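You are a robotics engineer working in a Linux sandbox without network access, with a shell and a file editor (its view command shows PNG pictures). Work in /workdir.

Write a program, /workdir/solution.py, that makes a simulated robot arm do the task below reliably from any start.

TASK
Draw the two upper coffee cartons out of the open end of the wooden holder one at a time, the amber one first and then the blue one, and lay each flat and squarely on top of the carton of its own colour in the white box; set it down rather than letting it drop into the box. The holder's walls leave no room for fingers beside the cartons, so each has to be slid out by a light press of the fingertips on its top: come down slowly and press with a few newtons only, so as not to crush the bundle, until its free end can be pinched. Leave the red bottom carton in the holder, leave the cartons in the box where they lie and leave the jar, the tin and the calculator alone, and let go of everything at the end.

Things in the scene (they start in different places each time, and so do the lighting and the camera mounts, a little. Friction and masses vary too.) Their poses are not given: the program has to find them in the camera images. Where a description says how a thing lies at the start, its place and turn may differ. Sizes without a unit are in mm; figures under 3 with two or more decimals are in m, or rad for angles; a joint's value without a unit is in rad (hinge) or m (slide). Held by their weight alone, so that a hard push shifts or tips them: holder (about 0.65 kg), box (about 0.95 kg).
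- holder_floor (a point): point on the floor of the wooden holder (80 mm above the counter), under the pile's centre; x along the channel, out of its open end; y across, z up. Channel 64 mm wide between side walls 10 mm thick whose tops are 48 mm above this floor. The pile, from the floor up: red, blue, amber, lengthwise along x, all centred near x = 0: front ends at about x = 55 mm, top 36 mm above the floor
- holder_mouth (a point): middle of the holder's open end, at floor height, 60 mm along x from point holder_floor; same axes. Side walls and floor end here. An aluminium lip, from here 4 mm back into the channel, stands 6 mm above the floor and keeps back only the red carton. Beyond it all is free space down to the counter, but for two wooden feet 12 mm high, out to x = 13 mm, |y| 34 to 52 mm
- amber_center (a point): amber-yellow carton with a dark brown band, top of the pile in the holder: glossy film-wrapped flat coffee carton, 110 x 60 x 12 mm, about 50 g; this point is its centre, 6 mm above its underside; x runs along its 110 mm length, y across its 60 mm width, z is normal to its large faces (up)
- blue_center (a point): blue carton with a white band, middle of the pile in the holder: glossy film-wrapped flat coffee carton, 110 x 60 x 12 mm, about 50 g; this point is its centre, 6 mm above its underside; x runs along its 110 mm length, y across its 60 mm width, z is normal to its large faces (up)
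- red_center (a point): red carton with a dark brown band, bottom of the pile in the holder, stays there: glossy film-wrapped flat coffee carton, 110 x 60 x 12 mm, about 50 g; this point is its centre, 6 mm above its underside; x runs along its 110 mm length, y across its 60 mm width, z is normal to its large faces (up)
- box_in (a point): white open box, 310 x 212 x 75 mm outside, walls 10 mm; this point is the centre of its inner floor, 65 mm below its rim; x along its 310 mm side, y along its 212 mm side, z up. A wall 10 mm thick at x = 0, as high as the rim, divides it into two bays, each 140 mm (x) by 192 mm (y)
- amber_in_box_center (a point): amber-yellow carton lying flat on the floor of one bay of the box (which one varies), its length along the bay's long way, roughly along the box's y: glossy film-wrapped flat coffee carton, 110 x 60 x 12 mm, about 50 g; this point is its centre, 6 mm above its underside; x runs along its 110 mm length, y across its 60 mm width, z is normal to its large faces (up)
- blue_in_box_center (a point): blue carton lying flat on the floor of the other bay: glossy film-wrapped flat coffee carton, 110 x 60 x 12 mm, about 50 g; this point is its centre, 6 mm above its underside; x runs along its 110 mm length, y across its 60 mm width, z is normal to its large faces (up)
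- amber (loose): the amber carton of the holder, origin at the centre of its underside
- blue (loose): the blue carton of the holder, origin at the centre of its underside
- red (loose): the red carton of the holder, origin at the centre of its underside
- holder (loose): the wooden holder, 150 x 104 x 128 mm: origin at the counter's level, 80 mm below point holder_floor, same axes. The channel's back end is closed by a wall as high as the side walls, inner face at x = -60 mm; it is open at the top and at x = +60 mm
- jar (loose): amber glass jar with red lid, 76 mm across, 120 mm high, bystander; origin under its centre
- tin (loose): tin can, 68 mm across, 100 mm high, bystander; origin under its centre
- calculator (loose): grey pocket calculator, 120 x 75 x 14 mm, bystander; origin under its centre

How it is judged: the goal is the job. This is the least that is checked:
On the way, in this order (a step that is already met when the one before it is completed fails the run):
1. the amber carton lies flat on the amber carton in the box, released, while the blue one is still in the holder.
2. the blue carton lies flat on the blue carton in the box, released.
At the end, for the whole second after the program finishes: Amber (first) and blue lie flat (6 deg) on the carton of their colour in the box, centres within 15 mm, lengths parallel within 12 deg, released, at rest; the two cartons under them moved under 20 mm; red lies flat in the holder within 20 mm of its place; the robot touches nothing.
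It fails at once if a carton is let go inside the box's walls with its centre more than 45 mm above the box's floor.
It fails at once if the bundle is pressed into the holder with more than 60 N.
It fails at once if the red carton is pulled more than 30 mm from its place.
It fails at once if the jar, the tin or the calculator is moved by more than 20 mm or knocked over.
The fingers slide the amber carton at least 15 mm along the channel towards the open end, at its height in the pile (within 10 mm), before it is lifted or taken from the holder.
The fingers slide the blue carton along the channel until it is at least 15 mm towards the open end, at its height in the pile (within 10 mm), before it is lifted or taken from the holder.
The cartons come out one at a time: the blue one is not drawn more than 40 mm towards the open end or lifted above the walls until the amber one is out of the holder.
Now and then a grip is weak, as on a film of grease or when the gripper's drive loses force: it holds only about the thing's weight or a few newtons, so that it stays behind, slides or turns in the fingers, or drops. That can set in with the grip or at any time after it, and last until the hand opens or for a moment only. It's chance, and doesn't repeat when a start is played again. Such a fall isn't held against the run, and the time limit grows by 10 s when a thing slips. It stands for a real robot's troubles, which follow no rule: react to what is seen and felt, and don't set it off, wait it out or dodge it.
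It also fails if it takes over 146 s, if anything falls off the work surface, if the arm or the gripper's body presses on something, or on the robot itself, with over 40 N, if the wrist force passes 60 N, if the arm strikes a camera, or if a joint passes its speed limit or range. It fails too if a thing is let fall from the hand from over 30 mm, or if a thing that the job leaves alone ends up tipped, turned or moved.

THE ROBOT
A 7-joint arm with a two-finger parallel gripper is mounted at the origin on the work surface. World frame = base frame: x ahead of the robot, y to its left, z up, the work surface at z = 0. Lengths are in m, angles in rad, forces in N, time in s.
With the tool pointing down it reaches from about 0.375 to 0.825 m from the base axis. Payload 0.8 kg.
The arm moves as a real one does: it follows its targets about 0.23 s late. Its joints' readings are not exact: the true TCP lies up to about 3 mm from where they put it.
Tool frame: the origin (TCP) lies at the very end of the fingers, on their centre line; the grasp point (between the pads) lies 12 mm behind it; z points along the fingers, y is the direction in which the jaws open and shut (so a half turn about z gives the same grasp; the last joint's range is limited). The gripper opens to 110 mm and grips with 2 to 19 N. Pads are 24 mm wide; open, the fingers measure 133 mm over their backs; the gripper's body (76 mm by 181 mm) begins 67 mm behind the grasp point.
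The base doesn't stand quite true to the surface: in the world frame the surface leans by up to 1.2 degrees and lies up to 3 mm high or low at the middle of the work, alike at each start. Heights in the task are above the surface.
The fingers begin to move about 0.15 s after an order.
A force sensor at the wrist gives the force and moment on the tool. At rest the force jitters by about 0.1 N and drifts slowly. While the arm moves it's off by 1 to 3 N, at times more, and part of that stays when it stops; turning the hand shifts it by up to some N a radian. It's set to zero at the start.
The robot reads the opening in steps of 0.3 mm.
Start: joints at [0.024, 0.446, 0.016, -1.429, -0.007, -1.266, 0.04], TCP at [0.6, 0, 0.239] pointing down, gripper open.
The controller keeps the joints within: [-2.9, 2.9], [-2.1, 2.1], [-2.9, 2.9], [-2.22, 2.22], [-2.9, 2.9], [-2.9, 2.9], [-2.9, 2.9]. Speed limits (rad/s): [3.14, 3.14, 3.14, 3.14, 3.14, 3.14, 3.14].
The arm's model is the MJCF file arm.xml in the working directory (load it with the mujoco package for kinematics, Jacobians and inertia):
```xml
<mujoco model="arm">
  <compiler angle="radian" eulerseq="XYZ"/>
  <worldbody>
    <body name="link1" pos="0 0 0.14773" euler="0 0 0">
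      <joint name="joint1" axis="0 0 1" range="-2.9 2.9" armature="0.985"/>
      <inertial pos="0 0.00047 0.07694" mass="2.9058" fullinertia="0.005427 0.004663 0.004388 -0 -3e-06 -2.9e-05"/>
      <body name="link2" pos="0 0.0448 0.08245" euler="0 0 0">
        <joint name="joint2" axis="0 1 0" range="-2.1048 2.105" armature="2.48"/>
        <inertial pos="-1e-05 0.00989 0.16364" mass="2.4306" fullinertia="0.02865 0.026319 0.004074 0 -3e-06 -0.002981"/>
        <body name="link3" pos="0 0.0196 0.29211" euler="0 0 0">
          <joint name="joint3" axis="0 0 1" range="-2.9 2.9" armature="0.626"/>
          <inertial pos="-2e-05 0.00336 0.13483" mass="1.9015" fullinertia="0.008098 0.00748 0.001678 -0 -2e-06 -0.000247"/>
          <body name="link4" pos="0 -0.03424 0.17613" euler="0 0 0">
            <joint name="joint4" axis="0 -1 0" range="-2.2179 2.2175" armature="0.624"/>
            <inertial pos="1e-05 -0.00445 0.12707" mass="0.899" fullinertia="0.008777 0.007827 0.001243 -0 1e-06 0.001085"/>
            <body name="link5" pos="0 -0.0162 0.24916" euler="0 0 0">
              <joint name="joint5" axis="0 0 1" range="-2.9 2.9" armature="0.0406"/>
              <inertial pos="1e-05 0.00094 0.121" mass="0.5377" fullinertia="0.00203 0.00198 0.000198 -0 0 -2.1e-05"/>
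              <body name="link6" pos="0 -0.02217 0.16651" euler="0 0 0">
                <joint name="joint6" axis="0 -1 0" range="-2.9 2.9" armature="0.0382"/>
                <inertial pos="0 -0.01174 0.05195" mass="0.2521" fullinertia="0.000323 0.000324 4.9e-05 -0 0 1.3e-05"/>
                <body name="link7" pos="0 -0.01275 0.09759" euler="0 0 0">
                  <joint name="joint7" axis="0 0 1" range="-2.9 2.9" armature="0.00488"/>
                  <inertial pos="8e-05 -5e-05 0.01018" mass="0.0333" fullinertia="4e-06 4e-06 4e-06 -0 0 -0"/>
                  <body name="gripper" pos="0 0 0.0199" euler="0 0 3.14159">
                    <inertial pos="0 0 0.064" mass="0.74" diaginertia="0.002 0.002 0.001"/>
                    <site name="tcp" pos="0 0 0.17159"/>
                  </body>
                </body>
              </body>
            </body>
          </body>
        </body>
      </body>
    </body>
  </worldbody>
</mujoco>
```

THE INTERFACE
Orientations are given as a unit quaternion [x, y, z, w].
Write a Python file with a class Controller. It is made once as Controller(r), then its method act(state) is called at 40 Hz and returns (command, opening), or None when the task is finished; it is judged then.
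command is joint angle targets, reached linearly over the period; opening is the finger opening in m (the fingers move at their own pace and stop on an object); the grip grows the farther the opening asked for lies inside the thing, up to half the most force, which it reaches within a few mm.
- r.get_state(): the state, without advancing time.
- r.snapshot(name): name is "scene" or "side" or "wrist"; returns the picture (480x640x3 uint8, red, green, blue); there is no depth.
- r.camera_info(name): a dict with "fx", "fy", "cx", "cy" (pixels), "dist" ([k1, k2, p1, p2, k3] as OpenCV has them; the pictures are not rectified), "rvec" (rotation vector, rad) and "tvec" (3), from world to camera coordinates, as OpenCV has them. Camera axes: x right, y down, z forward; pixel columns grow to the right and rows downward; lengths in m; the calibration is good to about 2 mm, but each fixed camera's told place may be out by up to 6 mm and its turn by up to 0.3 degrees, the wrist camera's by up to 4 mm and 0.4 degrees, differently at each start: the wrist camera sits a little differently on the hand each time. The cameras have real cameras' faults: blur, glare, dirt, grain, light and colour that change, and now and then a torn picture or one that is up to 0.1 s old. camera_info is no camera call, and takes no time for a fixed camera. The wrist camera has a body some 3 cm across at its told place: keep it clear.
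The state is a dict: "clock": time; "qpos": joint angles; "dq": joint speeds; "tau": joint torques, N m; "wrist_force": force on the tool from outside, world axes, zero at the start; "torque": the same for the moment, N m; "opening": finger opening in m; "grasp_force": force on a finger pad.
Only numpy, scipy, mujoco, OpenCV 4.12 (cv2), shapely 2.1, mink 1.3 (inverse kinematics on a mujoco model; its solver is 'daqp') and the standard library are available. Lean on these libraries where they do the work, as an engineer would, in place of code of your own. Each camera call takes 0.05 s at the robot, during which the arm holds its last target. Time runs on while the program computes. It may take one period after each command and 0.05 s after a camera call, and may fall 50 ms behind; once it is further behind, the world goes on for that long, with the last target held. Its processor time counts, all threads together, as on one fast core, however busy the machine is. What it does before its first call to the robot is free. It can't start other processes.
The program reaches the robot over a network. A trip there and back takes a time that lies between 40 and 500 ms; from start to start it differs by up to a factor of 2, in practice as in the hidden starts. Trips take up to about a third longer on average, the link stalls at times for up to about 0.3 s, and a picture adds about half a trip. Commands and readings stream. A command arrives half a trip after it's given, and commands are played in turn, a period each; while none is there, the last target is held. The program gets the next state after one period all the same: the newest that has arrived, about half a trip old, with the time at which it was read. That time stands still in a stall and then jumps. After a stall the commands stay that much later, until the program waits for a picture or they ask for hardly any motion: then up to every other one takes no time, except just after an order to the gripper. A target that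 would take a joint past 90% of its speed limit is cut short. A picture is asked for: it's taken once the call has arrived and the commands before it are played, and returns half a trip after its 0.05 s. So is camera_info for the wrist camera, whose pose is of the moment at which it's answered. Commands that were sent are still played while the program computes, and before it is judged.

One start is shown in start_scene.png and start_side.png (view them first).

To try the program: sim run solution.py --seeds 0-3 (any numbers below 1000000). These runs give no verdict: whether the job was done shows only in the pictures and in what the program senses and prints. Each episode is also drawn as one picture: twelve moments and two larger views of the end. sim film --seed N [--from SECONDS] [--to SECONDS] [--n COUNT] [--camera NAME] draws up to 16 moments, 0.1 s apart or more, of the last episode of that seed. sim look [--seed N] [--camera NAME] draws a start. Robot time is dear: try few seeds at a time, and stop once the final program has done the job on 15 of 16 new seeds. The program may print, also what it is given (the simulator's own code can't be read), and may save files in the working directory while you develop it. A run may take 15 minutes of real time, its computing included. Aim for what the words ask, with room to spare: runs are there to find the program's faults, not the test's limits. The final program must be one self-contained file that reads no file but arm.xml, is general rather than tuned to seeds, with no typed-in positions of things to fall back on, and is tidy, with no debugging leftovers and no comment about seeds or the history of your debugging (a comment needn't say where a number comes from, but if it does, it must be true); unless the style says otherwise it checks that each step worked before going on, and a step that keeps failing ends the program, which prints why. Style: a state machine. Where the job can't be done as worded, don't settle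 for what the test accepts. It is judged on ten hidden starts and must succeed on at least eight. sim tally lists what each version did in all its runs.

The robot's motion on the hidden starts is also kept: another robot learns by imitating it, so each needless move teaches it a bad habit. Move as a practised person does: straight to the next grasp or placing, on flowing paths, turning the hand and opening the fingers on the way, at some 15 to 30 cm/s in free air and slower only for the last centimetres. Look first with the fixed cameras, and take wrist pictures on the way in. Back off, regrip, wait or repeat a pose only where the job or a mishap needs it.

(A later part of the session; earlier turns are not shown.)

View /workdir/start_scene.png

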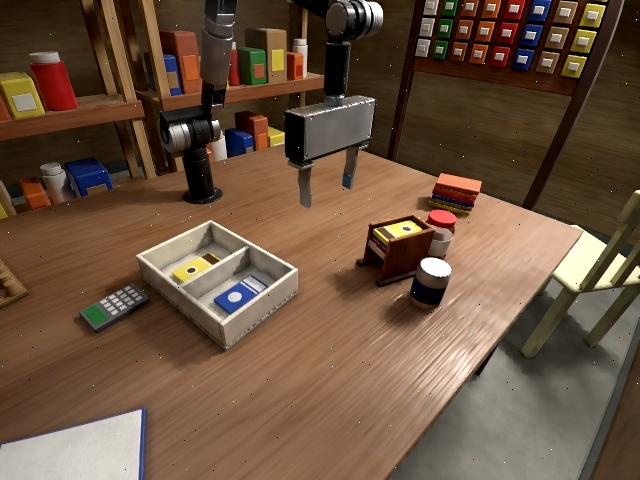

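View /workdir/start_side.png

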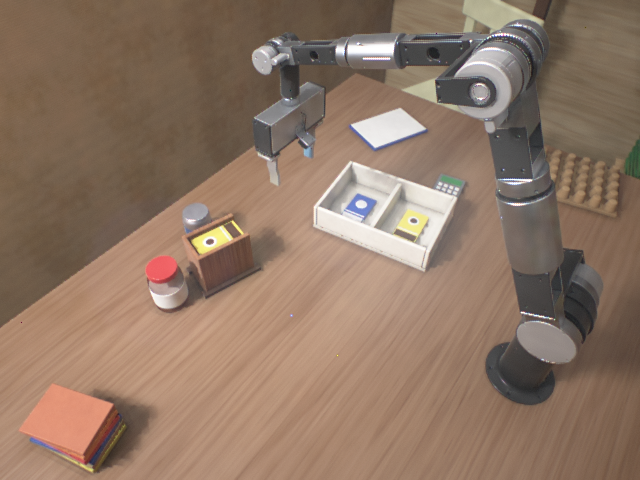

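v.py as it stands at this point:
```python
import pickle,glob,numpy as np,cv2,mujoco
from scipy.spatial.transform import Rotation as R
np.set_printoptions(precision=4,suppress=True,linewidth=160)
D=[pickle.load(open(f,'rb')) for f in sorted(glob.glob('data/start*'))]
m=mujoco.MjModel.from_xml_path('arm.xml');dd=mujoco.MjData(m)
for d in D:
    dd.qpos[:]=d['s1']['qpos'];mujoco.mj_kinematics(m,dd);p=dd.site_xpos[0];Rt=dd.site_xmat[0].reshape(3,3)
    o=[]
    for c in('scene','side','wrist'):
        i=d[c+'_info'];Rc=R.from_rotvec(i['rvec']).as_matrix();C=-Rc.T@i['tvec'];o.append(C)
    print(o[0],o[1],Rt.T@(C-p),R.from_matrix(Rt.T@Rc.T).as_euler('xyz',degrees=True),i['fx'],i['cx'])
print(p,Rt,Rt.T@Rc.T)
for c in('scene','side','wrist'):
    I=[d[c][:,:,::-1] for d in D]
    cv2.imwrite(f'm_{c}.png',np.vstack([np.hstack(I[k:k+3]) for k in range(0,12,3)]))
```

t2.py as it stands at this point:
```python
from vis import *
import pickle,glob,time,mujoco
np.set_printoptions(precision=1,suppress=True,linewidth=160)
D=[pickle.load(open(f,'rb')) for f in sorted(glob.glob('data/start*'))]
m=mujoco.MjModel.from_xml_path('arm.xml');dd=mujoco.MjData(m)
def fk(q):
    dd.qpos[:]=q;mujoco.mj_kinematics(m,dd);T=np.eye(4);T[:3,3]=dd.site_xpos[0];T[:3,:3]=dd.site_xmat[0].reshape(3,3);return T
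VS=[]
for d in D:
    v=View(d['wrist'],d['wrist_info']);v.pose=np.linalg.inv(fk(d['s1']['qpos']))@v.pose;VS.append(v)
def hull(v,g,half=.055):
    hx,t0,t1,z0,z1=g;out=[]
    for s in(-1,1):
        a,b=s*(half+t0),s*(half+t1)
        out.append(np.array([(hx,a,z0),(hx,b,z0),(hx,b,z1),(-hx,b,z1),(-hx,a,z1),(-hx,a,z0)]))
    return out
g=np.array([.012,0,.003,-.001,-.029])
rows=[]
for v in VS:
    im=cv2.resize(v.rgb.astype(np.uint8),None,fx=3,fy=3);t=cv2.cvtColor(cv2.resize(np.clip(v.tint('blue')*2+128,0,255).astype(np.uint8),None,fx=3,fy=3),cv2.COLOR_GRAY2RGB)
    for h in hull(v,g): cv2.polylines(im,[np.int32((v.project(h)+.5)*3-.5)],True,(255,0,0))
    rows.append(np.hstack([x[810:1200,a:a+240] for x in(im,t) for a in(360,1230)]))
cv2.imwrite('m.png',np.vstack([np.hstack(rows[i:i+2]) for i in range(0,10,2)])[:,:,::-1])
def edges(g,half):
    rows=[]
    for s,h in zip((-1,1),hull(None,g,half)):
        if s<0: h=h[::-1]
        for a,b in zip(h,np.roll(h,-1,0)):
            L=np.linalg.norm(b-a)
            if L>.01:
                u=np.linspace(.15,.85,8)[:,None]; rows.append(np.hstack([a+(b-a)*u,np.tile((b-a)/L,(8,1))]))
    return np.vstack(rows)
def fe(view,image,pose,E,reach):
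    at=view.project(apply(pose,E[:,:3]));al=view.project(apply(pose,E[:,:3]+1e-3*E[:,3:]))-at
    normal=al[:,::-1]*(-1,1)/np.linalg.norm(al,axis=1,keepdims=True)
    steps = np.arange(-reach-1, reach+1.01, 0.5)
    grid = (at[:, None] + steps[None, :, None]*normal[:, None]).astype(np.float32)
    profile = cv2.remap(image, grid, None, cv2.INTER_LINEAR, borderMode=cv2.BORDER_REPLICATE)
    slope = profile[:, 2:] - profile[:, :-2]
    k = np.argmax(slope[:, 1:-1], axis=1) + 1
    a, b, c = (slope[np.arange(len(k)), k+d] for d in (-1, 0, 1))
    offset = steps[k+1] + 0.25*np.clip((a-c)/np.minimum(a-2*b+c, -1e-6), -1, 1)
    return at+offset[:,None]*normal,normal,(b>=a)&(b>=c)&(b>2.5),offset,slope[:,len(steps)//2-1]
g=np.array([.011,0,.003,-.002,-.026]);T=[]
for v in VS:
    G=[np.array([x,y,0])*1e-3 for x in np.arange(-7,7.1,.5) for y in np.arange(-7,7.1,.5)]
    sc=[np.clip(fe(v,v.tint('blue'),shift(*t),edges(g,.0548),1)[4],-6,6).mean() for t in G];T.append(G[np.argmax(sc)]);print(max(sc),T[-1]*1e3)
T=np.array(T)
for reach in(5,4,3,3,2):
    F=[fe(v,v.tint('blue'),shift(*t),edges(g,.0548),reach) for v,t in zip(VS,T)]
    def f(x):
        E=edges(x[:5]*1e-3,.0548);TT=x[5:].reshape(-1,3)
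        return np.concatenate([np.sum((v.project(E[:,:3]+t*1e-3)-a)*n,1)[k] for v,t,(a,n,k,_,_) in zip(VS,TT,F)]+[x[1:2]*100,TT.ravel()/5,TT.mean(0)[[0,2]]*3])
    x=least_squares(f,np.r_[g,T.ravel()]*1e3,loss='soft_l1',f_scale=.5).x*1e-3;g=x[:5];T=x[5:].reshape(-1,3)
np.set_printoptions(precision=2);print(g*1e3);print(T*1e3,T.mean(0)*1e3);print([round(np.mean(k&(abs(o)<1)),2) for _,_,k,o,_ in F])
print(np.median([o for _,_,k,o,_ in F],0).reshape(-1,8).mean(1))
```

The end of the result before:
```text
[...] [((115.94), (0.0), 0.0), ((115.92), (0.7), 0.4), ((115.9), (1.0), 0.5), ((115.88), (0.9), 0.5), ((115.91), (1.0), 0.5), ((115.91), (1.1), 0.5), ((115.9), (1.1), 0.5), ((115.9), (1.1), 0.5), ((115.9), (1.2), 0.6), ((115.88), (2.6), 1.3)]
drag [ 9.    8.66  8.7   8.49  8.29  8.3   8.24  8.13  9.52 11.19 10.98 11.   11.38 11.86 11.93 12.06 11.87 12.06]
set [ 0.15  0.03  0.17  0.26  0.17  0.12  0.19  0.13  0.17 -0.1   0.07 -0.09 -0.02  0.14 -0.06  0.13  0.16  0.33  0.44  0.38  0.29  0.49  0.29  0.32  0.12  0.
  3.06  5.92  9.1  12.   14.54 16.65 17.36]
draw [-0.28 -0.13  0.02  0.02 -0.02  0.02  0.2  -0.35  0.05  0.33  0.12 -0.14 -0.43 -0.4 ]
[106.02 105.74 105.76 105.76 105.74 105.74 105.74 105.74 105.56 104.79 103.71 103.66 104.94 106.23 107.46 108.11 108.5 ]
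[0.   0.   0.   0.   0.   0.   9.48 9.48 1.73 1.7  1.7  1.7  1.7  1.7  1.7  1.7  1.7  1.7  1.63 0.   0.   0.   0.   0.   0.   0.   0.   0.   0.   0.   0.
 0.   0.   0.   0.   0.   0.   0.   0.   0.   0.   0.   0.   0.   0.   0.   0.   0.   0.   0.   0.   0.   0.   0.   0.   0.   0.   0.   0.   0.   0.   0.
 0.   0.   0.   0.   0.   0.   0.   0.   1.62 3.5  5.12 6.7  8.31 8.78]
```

```bash
cd /workdir; cat > solution.py <<'E'
"""Slide the two upper coffee cartons out of their holder and stack each on its twin in the box.

Poses are 4x4 matrices in the world frame. A carton's frame sits at the centre of its top face,
x towards its band, z up. The hand's frame sits at the fingertips, x towards the wrist camera,
y along the jaws, z up the fingers.
"""
import cv2
import mink
import mujoco
import numpy as np
from scipy.optimize import least_squares
from scipy.spatial.transform import Rotation

cv2.setNumThreads(1)

PERIOD = 0.025
ARM_LAG = 0.23
TOOL_IN_HAND = np.diag([1.0, -1.0, -1.0, 1.0])

# Cartons and their print.
LENGTH, WIDTH, THICK = 0.110, 0.060, 0.012
BAND, STRIPE, PRINT_HALF_WIDTH = (0.0264, 0.0484), (0.0176, 0.0220), 0.0282
DISC_X, DISC_RADIUS = -0.0198, 0.0155
TINT = {"amber": (-1.0, 2.0, -1.0), "blue": (-1.0, 0.0, 1.0)}

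# Holder and box.
PILE_TOP, WALL_TOP, MOUTH_X = 0.116, 0.128, 0.060
DEPTH_IN_PILE = {"amber": 0.0, "blue": THICK}
BOX_FLOOR, BOX_RIM = 0.010, 0.075

# Handling; x is measured along the channel from the pile's centre.
PRESS_X, SLID_X, LEAST_SLID_X, PINCH_X = -0.025, 0.040, 0.031, 0.077
PRESS_FORCE, PRESS_DEPTH = 4.0, 0.0012
PINCH_DEPTH = 0.010
WIDE, NARROW, GRIP, SHUT = 0.090, 0.074, 0.050, 0.0
CARRY_HEIGHT = 0.140
TRIES = 4


class Failure(Exception):
    """The job cannot be carried on."""


# ---------------------------------------------------------------- geometry

def frame(position=(0, 0, 0), yaw=0.0, pitch=0.0, roll=0.0):
    pose = shift(*position)
    pose[:3, :3] = Rotation.from_euler("ZYX", [yaw, pitch, roll]).as_matrix()
    return pose


def shift(x=0.0, y=0.0, z=0.0):
    pose = np.eye(4)
    pose[:3, 3] = x, y, z
    return pose


def twist(step):
    """Pose from a translation and a rotation vector."""
    pose = shift(*step[:3])
    pose[:3, :3] = cv2.Rodrigues(np.array(step[3:], float))[0]
    return pose


def apply(pose, points):
    return np.asarray(points) @ pose[:3, :3].T + pose[:3, 3]


def between(a, b):
    """Pose b in the frame of pose a."""
    return np.linalg.inv(a) @ b


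def heading(pose):
    return np.arctan2(pose[1, 0], pose[0, 0])


def wrap(angle, period=2 * np.pi):
    return (angle + period / 2) % period - period / 2


def at_height(pose, z):
    return shift(z=z - pose[2, 3]) @ pose


# ---------------------------------------------------------------- vision

class View:
    """An undistorted picture with the pose of its camera."""

    def __init__(self, picture, info, pose):
        self.K = np.array([[info["fx"], 0, info["cx"]], [0, info["fy"], info["cy"]], [0, 0, 1]])
        self.rgb = cv2.undistort(cv2.medianBlur(picture, 3), self.K, np.asarray(info["dist"]))
        self.eye = pose[:3, 3]
        self.matrix = self.K @ np.linalg.inv(pose)[:3]
        self.tint = {colour: cv2.GaussianBlur(self.rgb @ np.float32(mix), (0, 0), 0.7)
                     for colour, mix in TINT.items()}

    def project(self, points):
        rays = apply(self.matrix, points)
        return rays[..., :2] / rays[..., 2:]

    def rectify(self, image, plane, half_size, cell):
        """The image as seen squarely on the xy plane of a pose, centred on its origin."""
        nx, ny = (round(half / cell) for half in half_size)
        grid = np.array([[cell, 0, -nx * cell], [0, cell, -ny * cell], [0, 0, 0], [0, 0, 1]])
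        return cv2.warpPerspective(image, self.matrix @ plane @ grid, (2 * nx + 1, 2 * ny + 1),
                                   flags=cv2.INTER_LINEAR | cv2.WARP_INVERSE_MAP)


def camera_pose(info):
    return np.linalg.inv(twist(np.r_[info["tvec"], info["rvec"]]))


def carton_template(half_size, cell, yaw=0.0):
    """Share of each cell that shows a carton's own colour."""
    nx, ny = (round(half / cell) for half in half_size)
    u, v = np.meshgrid(*(np.arange(-3 * n - 1, 3 * n + 2) * cell / 3 for n in (nx, ny)))
    x, y = u * np.cos(yaw) + v * np.sin(yaw), v * np.cos(yaw) - u * np.sin(yaw)
    body = (abs(x) < LENGTH / 2) & (abs(y) < WIDTH / 2) & (np.hypot(x - DISC_X, y) > DISC_RADIUS)
    for start, end in (BAND, STRIPE):
        body &= ~((x > start) & (x < end) & (abs(y) < PRINT_HALF_WIDTH))
    return cv2.resize(body.astype(np.float32), (2 * nx + 1, 2 * ny + 1), interpolation=cv2.INTER_AREA)


def correlate(image, template):
    """Normalised correlation in which faint patterns score low."""
    template = template - template.mean()
    h, w = template.shape
    variance = cv2.blur(image * image, (w, h)) - cv2.blur(image, (w, h)) ** 2
    variance = variance[h // 2:-(h // 2), w // 2:-(w // 2)]
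    scale = np.linalg.norm(template) * np.sqrt((variance + 6.0 ** 2) * template.size)
    return cv2.matchTemplate(image, template, cv2.TM_CCORR) / scale


def peak(scores, cell):
    """Best score of a map and its offset from the map's centre."""
    _, score, _, where = cv2.minMaxLoc(scores)
    return score, shift(*(np.array(where) - np.array(scores.shape[::-1]) // 2) * cell)


def search_table(views, colour, height, known=()):
    """Score and pose of the best level carton at a height within reach, known cartons left out."""
    cell, plane = 0.004, shift(0.58, 0, height)
    maps = []
    for view in views:
        tint = view.tint[colour].copy()
        for pose in known:
            cv2.fillConvexPoly(tint, np.int32(cv2.convexHull(np.float32(view.project(apply(pose, CORNERS))))), 0)
        maps.append(view.rectify(tint, plane, (0.38, 0.58), cell))
    found = []
    for yaw in np.radians(np.arange(0, 360, 10)):
        template = carton_template((0.064, 0.064), cell, yaw)
        scores = [cv2.dilate(correlate(m, template).clip(0), np.ones((5, 5), np.uint8)) for m in maps]
        score, offset = peak(cv2.blur(np.mean(scores, axis=0), (3, 3)), cell)
        found.append((score, plane @ offset @ frame(yaw=yaw)))
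    return max(found, key=lambda item: item[0])


def search_near(view, colour, guesses, reach):
    """Score and pose of the best carton within reach of one of the guesses, in its plane."""
    cell, half = 0.0015, np.array([0.060, 0.036])
    template = carton_template(half, cell)
    found = []
    for guess in guesses:
        score, offset = peak(correlate(view.rectify(view.tint[colour], guess, half + reach, cell), template), cell)
        found.append((score, guess @ offset))
    return max(found, key=lambda item: item[0])


def edge(start, end, count):
    """Rows of point and direction along an edge that has the colour on its right, seen from above."""
    start, end = np.array(start, float), np.array(end, float)
    points = start + np.linspace(0.06, 0.94, count)[:, None] * (end - start)
    return np.hstack([points, np.tile((end - start) / np.linalg.norm(end - start), (count, 1))])


def print_edges():
    w = PRINT_HALF_WIDTH
    rows = []
    for start, end in (BAND, STRIPE):
        rows += [edge((start, w, 0), (start, -w, 0), 12), edge((end, -w, 0), (end, w, 0), 12)]
    angle = np.linspace(0, 2 * np.pi, 32, endpoint=False)
    cos, sin, zero = np.cos(angle), np.sin(angle), np.zeros_like(angle)
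    rows.append(np.c_[DISC_X + DISC_RADIUS * cos, DISC_RADIUS * sin, zero, -sin, cos, zero])
    return np.vstack(rows)


def pad_edges(opening):
    """The finger pads' outlines as the wrist camera sees them, in the hand's frame."""
    rows = []
    for side in (-1, 1):
        face, back = side * (opening / 2), side * (opening / 2 + 0.006)
        lines = [((0.0103, back, 0.0023), (0.0103, back, 0.0226)), ((0.0103, back, 0.0226), (-0.0071, back, 0.0226)),
                 ((-0.0071, face, 0.0226), (-0.0071, face, 0.0023)), ((-0.0071, face, 0.0023), (0.0103, face, 0.0023))]
        rows += [edge(*line[::-side], 8) for line in lines]
    return np.vstack(rows)


CORNERS = np.array([(x, y, z) for x in (-LENGTH / 2, LENGTH / 2) for y in (-WIDTH / 2, WIDTH / 2) for z in (-THICK, 0)])
PRINT_EDGES = print_edges()


def edge_slopes(view, image, pose, edges, reach):
    """Projected edge points, their normals, and the image's rise at half-pixel steps along these."""
    points = view.project(apply(pose, edges[:, :3]))
    along = view.project(apply(pose, edges[:, :3] + 1e-3 * edges[:, 3:])) - points
    normals = along[:, ::-1] * (-1, 1) / np.linalg.norm(along, axis=1, keepdims=True)
    steps = np.arange(-reach - 1, reach + 1.25, 0.5)
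    grid = np.float32(points[:, None] + steps[:, None] * normals[:, None])
    profiles = cv2.remap(image, grid, None, cv2.INTER_LINEAR, borderMode=cv2.BORDER_REPLICATE)
    return points, normals, profiles[:, 2:] - profiles[:, :-2]


def find_edges(view, image, pose, edges, reach):
    """Edge points that show within reach pixels: model rows, pixels, normals and offsets."""
    points, normals, slopes = edge_slopes(view, image, pose, edges, reach)
    best = np.argmax(slopes[:, 1:-1], axis=1) + 1
    before, top, after = (slopes[np.arange(len(best)), best + k] for k in (-1, 0, 1))
    fine = np.clip((before - after) / np.minimum(before - 2 * top + after, -1e-6), -1, 1)
    offsets = 0.5 * (best - 1) - reach + 0.25 * fine
    seen = (top >= np.maximum(before, after)) & (top > max(2.5, 0.2 * np.percentile(top, 80)))
    return edges[seen], (points + offsets[:, None] * normals)[seen], normals[seen], offsets[seen]


def fit_edges(view, image, pose, edges, slack):
    """Share of the edges that fit, and the refined pose; slack is the doubt in each of its six axes."""
    step = np.zeros(6)
    for reach in (4, 3, 2):
        rows, pixels, normals, _ = find_edges(view, image, pose @ twist(step * slack), edges, reach)

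        def misfit(trial):
            error = view.project(apply(pose @ twist(trial * slack), rows[:, :3])) - pixels
            return np.r_[np.sum(error * normals, axis=1), np.tile(0.5 * trial, 4)]

        step = least_squares(misfit, step, loss="soft_l1", f_scale=0.5, max_nfev=8).x
    pose = pose @ twist(step * slack)
    offsets = find_edges(view, image, pose, edges, 3)[3]
    return np.sum(abs(offsets) < 1.2) / len(edges), pose


def locate(view, colour, guess, reach=0.018, height_doubt=0.005):
    """Pose of a level carton near a guess, or None."""
    guesses = [guess @ frame(yaw=yaw) for yaw in np.radians(np.arange(-9, 10, 3))]
    score, pose = search_near(view, colour, guesses, reach)
    slack = np.array([0.005, 0.005, height_doubt, 1e-4, 1e-4, 0.1])
    share, pose = fit_edges(view, view.tint[colour], pose, PRINT_EDGES, slack)
    return pose if score > 0.5 and share > 0.4 else None


def mount_error(view, opening):
    """Shift that corrects the wrist camera's told place, from where it sees the finger pads."""
    edges, image = pad_edges(opening), view.tint["blue"]
    span = np.arange(-0.007, 0.0075, 0.001)
    rough = max((shift(x, y) for x in span for y in span),
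                key=lambda pose: edge_slopes(view, image, pose, edges, 0)[2].clip(-6, 6).sum())
    share, pose = fit_edges(view, image, rough, edges, np.array([0.003] * 3 + [1e-5] * 3))
    return np.linalg.inv(pose) if share > 0.5 else None


# ---------------------------------------------------------------- motion

class Arm:
    """Turns overlapping minimum-jerk strokes of the hand into joint targets."""

    def __init__(self):
        model = mujoco.MjModel.from_xml_path("arm.xml")
        self.commanded, self.measured = mink.Configuration(model), mink.Configuration(model)
        self.reach = mink.FrameTask("tcp", "site", position_cost=1.0, orientation_cost=0.5)
        self.posture = mink.PostureTask(model, cost=[0, 0, 0.02, 0, 0.02, 0, 0])
        self.limits = [mink.ConfigurationLimit(model),
                       mink.VelocityLimit(model, {model.joint(i).name: 1.35 for i in range(model.njnt)})]
        self.strokes = []
        self.goal = np.zeros(6)
        self.opening = 0.110

    def start(self, joints):
        self.commanded.update(joints)
        self.posture.set_target(joints)
        self.goal = self.coordinates(self.hand(joints))

    def hand(self, joints):
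        self.measured.update(joints)
        return self.measured.get_transform_frame_to_world("tcp", "site").as_matrix() @ TOOL_IN_HAND

    def coordinates(self, pose):
        """Position, yaw, pitch and roll."""
        return np.r_[pose[:3, 3], Rotation.from_matrix(pose[:3, :3]).as_euler("ZYX")]

    def goal_pose(self):
        return frame(self.goal[:3], *self.goal[3:])

    def move(self, pose, speed=0.25):
        """Adds a stroke from the end of the last one to a pose."""
        step = self.coordinates(pose) - self.goal
        duration = max(0.35 + np.linalg.norm(step[:3]) / speed, np.linalg.norm(step[3:]) / 1.1)
        self.strokes.append({"step": step, "rate": PERIOD / duration, "done": 0.0})
        self.goal = self.goal + step

    def progress(self):
        return self.strokes[-1]["done"] if self.strokes else 1.0

    def target(self):
        target = self.goal.copy()
        for stroke in self.strokes:
            u = stroke["done"]
            target -= stroke["step"] * (1 - u ** 3 * (10 - 15 * u + 6 * u * u))
        return target

    def brake(self):
        """Slows the strokes down to a halt and drops what is left of them."""
        for _ in range(8):
            for stroke in self.strokes:
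                stroke["rate"] *= 0.7
            yield
        self.goal, self.strokes = self.target(), []

    def command(self):
        for stroke in self.strokes:
            stroke["done"] = min(1.0, stroke["done"] + stroke["rate"])
        if all(stroke["done"] == 1.0 for stroke in self.strokes):
            self.strokes = []
        target = self.target()
        self.reach.set_target(mink.SE3.from_matrix(frame(target[:3], *target[3:]) @ TOOL_IN_HAND))
        for _ in range(2):
            speeds = mink.solve_ik(self.commanded, [self.reach, self.posture], PERIOD, "daqp",
                                   damping=1e-6, limits=self.limits)
            self.commanded.integrate_inplace(speeds, PERIOD)
        return self.commanded.q.copy(), self.opening


# ---------------------------------------------------------------- the job

class Controller:
    """State machine. A state is a generator that yields once a period and returns the next state."""

    def __init__(self, robot):
        self.arm = Arm()
        self.robot = robot
        self.state = robot.get_state()
        self.arm.start(self.state["qpos"])
        self.to_do = ["amber", "blue"]
        self.visits = {}
        self.pile = self.carton = self.held = None
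        self.twins = {}
        self.machine = self.run()

    def act(self, state):
        self.state = state
        try:
            next(self.machine)
        except StopIteration:
            return None
        return self.arm.command()

    def run(self):
        step = self.survey
        try:
            while step:
                visit = (self.colour, step.__name__)
                self.visits[visit] = self.visits.get(visit, 0) + 1
                if self.visits[visit] > TRIES:
                    raise Failure(f"step '{step.__name__}' keeps failing")
                step = yield from step()
            print("Both cartons are stacked in the box.")
        except Failure as reason:
            print(f"Stopped at the {self.colour} carton: {reason}.")
            yield from self.arm.brake()

    # ------------------------------------------------------------ sensing

    @property
    def colour(self):
        return self.to_do[0]

    def hand(self):
        return self.arm.hand(self.state["qpos"])

    def fixed_views(self):
        infos = {name: self.robot.camera_info(name) for name in ("scene", "side")}
        return [View(self.robot.snapshot(name), info, camera_pose(info)) for name, info in infos.items()]

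    def wrist_view(self):
        picture = self.robot.snapshot("wrist")
        self.state = self.robot.get_state()
        return View(picture, self.wrist_info, self.hand() @ self.mount)

    def look(self, find):
        """Lets the arm settle and returns what find makes of a wrist picture; a bad one is retaken."""
        yield from self.play()
        yield from self.wait(0.35)
        for _ in range(2):
            result = find(self.wrist_view())
            if result is not None:
                return result
        return None

    def gripping(self):
        return abs(self.state["opening"] - WIDTH) < 0.004

    def gripping_firmly(self):
        return self.gripping() and self.state["grasp_force"] > 6.0

    # ------------------------------------------------------------ moving

    def wait(self, seconds, until=lambda: False):
        for _ in range(round(seconds / PERIOD)):
            if until():
                return True
            yield
        return until()

    def play(self, share=1.0):
        """Runs until the newest stroke has used this share of its time."""
        while self.arm.progress() < share:
            yield

    def go(self, pose, share=1.0, speed=0.25):
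        self.arm.move(pose, speed)
        yield from self.play(share)

    def creep_down(self, touching, overrun, lowest):
        """Sinks so slowly that the target is only overrun past the touch when that is reported."""
        clock = None
        while not touching():
            if self.arm.goal[2] < lowest:
                return False
            if self.state["clock"] != clock:
                self.arm.goal[2] -= overrun / self.delay * PERIOD
            clock = self.state["clock"]
            yield
        return True

    # ------------------------------------------------------------ states

    def survey(self):
        """Finds the three cartons with the fixed cameras and calibrates the wrist camera."""
        yield from ()
        views = self.fixed_views()
        scores = []
        for colour in self.to_do:
            score, self.twins[colour] = search_table(views, colour, BOX_FLOOR + THICK)
            scores.append(score)
        score, self.pile = search_table(views, "amber", PILE_TOP, known=[self.twins["amber"]])
        if min(score, *scores) < 0.35:
            return self.survey

        asked = self.robot.get_state()["clock"]
        self.wrist_info = self.robot.camera_info("wrist")
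        self.state = self.robot.get_state()
        self.delay = np.clip(self.state["clock"] - asked, 0.15, 0.7) + ARM_LAG
        told = between(self.hand(), camera_pose(self.wrist_info))
        error = mount_error(View(self.robot.snapshot("wrist"), self.wrist_info, told), self.state["opening"])
        if error is None:
            return self.survey
        self.mount = error @ told
        self.carton = self.pile
        return self.approach

    def approach(self):
        """Brings the shut fingers over the rear of the carton and looks at it."""
        self.arm.opening = SHUT
        self.arm.move(at_height(self.carton @ shift(PRESS_X), self.pile[2, 3] + 0.045))
        self.carton = yield from self.look(lambda view: locate(view, self.colour, self.carton))
        if self.carton is None:
            raise Failure("it is not to be seen in the holder")
        if self.colour == "amber" and self.visits["amber", "approach"] == 1:
            self.pile = self.carton
        return self.press

    def press(self):
        """Comes down until the fingertips rest lightly on the carton."""
        top = self.carton[2, 3]
        yield from self.go(self.carton @ shift(PRESS_X, 0, 0.003), share=0.85, speed=0.08)
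        touched = yield from self.creep_down(lambda: self.state["grasp_force"] > 0.2, PRESS_DEPTH, top - 0.008)
        if not touched:
            raise Failure("the fingertips do not meet its top")
        top = self.hand()[2, 3]
        self.carton = at_height(self.carton, top)
        self.pile = at_height(self.pile, top + DEPTH_IN_PILE[self.colour])
        self.arm.move(at_height(self.arm.goal_pose(), top - PRESS_DEPTH))
        return self.slide

    def slide(self):
        """Drags the carton towards the mouth, then opens the fingers over its free end and looks."""
        travel = SLID_X - between(self.pile, self.carton)[0, 3]
        self.arm.move(self.arm.goal_pose() @ shift(travel + 0.001), speed=0.05)
        yield from self.play()
        above = self.pile[2, 3] + WALL_TOP - PILE_TOP + 0.012
        yield from self.go(at_height(self.arm.goal_pose(), above), share=0.5, speed=0.15)
        self.arm.opening = WIDE
        self.arm.move(at_height(self.pile @ shift(PINCH_X), above))
        guess = self.carton @ shift(travel / 2)
        found = yield from self.look(lambda view: locate(view, self.colour, guess, 0.035, 1e-4))
        if found is None:
            raise Failure("it is not to be seen after the slide")
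        self.carton = found
        return self.pinch if between(self.pile, found)[0, 3] > LEAST_SLID_X else self.approach

    def pinch(self):
        """Takes the free end between the pads."""
        self.held = shift(between(self.pile, self.carton)[0, 3] - PINCH_X, 0, PINCH_DEPTH)
        yield from self.go(self.carton @ np.linalg.inv(self.held), speed=0.12)
        yield from self.wait(0.1)
        self.arm.opening = GRIP
        firm = yield from self.wait(self.delay + 0.8, until=self.gripping_firmly)
        return self.carry if firm else self.diagnose

    def carry(self):
        """Draws the carton out of the mouth and takes it to just short of its twin."""
        way_out = MOUTH_X + LENGTH / 2 + 0.012 - between(self.pile, self.carton)[0, 3]
        out = self.arm.goal_pose() @ shift(way_out, 0, 0.006)
        short = at_height(self.placing_pose() @ shift(-0.050), CARRY_HEIGHT)
        for pose, share, speed in ((out, 0.6, 0.15), (at_height(out, CARRY_HEIGHT), 0.3, 0.25), (short, 1.0, 0.25)):
            self.arm.move(pose, speed)
            while self.arm.progress() < share:
                if not self.gripping_firmly():
                    yield from self.arm.brake()
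                    return self.diagnose
                yield
        return self.aim

    def placing_pose(self):
        """Hand pose that puts the held carton on its twin, whichever way round is nearer."""
        twin = self.twins[self.colour]
        if abs(wrap(heading(twin) - self.arm.goal[3])) > np.pi / 2:
            twin = twin @ frame(yaw=np.pi)
        return twin @ shift(z=THICK) @ np.linalg.inv(self.held)

    def aim(self):
        """Looks at the twin and at how the carton sits in the fingers."""
        def find(view):
            expected = self.hand() @ self.held
            share, pose = fit_edges(view, view.tint[self.colour], expected, PRINT_EDGES,
                                    np.array([0.003, 0.001, 0.002, 0.003, 0.05, 0.003]))
            print("held", share, np.round(self.arm.coordinates(between(expected, pose)) * 1e3, 1))
            twin = locate(view, self.colour, self.twins[self.colour])
            return twin if share > 0.35 else None

        twin = yield from self.look(find)
        if twin is None or not self.gripping():
            return self.diagnose
        self.twins[self.colour] = twin
        return self.set_down

    def set_down(self):
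        """Lowers the carton until its twin bears it."""
        place = self.placing_pose()
        yield from self.go(at_height(place, CARRY_HEIGHT - 0.020), share=0.35)
        yield from self.go(place @ shift(z=0.003), share=0.9, speed=0.15)
        free = []

        def touching():
            height, force = self.hand()[2, 3] - place[2, 3], self.state["wrist_force"][2]
            if height > 0.0035 or not free:
                free.append(force)
            return force > np.median(free[-16:]) + (1.3 if height < 0.0035 else 6.0)

        touched = yield from self.creep_down(touching, 0.0018, place[2, 3] - 0.007)
        print("set", touched, self.hand()[2, 3] - place[2, 3])
        return self.release if touched and self.gripping() else self.diagnose

    def release(self):
        """Lets go, rises out of the box and checks the stack."""
        self.arm.opening = NARROW
        yield from self.wait(0.2)
        expected = self.arm.goal_pose() @ self.held
        self.arm.move(at_height(self.arm.goal_pose(), BOX_RIM + 0.030))
        self.carton = yield from self.look(lambda view: locate(view, self.colour, expected))
        if self.carton is None:
            return self.diagnose
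        print("stack", np.round(self.arm.coordinates(between(self.twins[self.colour], self.carton)) * 1e3, 1))
        if self.colour == "blue":
            return None
        self.to_do.pop(0)
        self.carton = self.pile @ shift(z=-THICK)
        yield from self.go(at_height(self.arm.goal_pose(), self.pile[2, 3] + 0.045), share=0.2)
        return self.approach

    def diagnose(self):
        yield from self.wait(0.5)
        self.wrist_view()
        self.fixed_views()
        raise Failure("slip")
E
cat > mkdev.py <<'E'
import sys
src=open('solution.py').read()
extra=open(sys.argv[1]).read() if len(sys.argv)>1 else ''
open('dev.py','w').write(src+'''
import pickle,time,os
class Spy:
    def __init__(s,r,c): s.r=r;s.c=c;s.pics=[]
    def get_state(s): return s.r.get_state()
    def camera_info(s,n): return s.r.camera_info(n)
    def snapshot(s,n):
        im=s.r.snapshot(n);c=s.c;st=s.r.get_state()
        s.pics.append(dict(name=n,im=im,st=st,tag=c.tag,colour=c.colour,hand=c.arm.hand(st['qpos']),info=s.r.camera_info(n) if n!='wrist' else c.wrist_info,mount=getattr(c,'mount',None),pile=c.pile,carton=c.carton,held=c.held,twins=dict(c.twins)));return im
Base=Controller
class Controller(Base):
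    def __init__(s,r):
        s.tag='';s.log=[];s.id=str(int(time.time()*1000)%10**8)+'_'+str(np.random.default_rng().integers(100));print('id',s.id);s.trace=[]
        super().__init__(Spy(r,s))
    def act(s,st):
        out=super().act(st)
        s.log.append(dict(st,tag=s.tag,colour=s.colour,cmd=s.arm.target(),hand=s.arm.hand(st['qpos']),oc=s.arm.opening))
        if out is None:
            print(' '.join(s.trace));pickle.dump((s.log,s.robot.pics),open(f'/workdir/data/run_{s.id}.pkl','wb'))
        return s.inject(out) if out else out
    def inject(s,out): return out
def _w(n):
    f=getattr(Base,n)
    def g(s,*a):
        s.tag=n;s.trace.append(f"{n}@{s.state['clock']:.1f}")
        try: return (yield from f(s,*a))
        except Failure: raise
        except Exception:
            import traceback;print(traceback.format_exc());raise Failure('CRASH')
    g.__name__=n;setattr(Controller,n,g)
for n in [k for k,v in vars(Base).items() if k in 'survey approach press slide pinch carry aim set_down release diagnose check_grip lay_down put_back find_loose pick_up regrip inspect lift flip rest topple return_to_holder'.split()]: _w(n)
'''+extra)
E
cat > t4.py <<'E'
from solution import *
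import pickle,glob,time
np.set_printoptions(precision=1,suppress=True,linewidth=160)
a=Arm()
for f in sorted(glob.glob('data/start*')):
    d=pickle.load(open(f,'rb'));told=between(a.hand(d['s1']['qpos']),camera_pose(d['wrist_info']))
    t=time.time();e=mount_error(View(d['wrist'],d['wrist_info'],told),.1097);t=time.time()-t
    V=[View(d[c],d[c+'_info'],camera_pose(d[c+'_info'])) for c in('scene','side')]
    s,A=search_table(V,'amber',.022);s2,P=search_table(V,'amber',.116,[A])
    v=View(d['wrist'],d['wrist_info'],a.hand(d['s1']['qpos'])@e@told);Q=locate(v,'amber',A)
    print(e[:3,3]*1e3,round(t,2),round(s,2),round(s2,2),P[:3,3]*1e3,None if Q is None else Q[:3,3]*1e3)
E
python t4.py
```

```text
[6.6 0.7 0.5] 0.03 0.87 0.81 [532. 128. 116.] [ 494.  -212.8   26.3]
[ 3.3  0.3 -1.7] 0.03 0.82 0.73 [412. 268. 116.] [ 622.5 -245.8   24.6]
[ 5.  -2.6 -0.5] 0.03 0.84 0.83 [552. 296. 116.] [ 546.4 -123.    24.9]
[ 5.8  1.4 -1.1] 0.03 0.87 0.77 [484. 228. 116.] None
[0.5 1.1 2. ] 0.03 0.77 0.71 [572. 160. 116.] [603.  -66.8  24.8]
[1.8 1.4 0.6] 0.03 0.84 0.83 [640.  96. 116.] [ 636.7 -166.4   22.2]
[ 3.5  1.3 -2.9] 0.03 0.83 0.58 [584. 148. 116.] [ 408.8 -268.    21. ]
[ 3.6 -0.8 -0.7] 0.06 0.87 0.79 [456. 248. 116.] None
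[ 3.2  1.8 -0.9] 0.03 0.85 0.83 [592. 144. 116.] [694.5 -93.1  24.1]
[ 4.2 -1.2 -0.6] 0.03 0.84 0.54 [520. 180. 116.] None
[ 5.9 -2.4  2. ] 0.03 0.85 0.82 [604. 160. 116.] [ 523.7 -200.2   22.9]
[6.6 1.4 1.5] 0.03 0.85 0.8 [504. 248. 116.] [ 602.4 -205.5   27.6]
```

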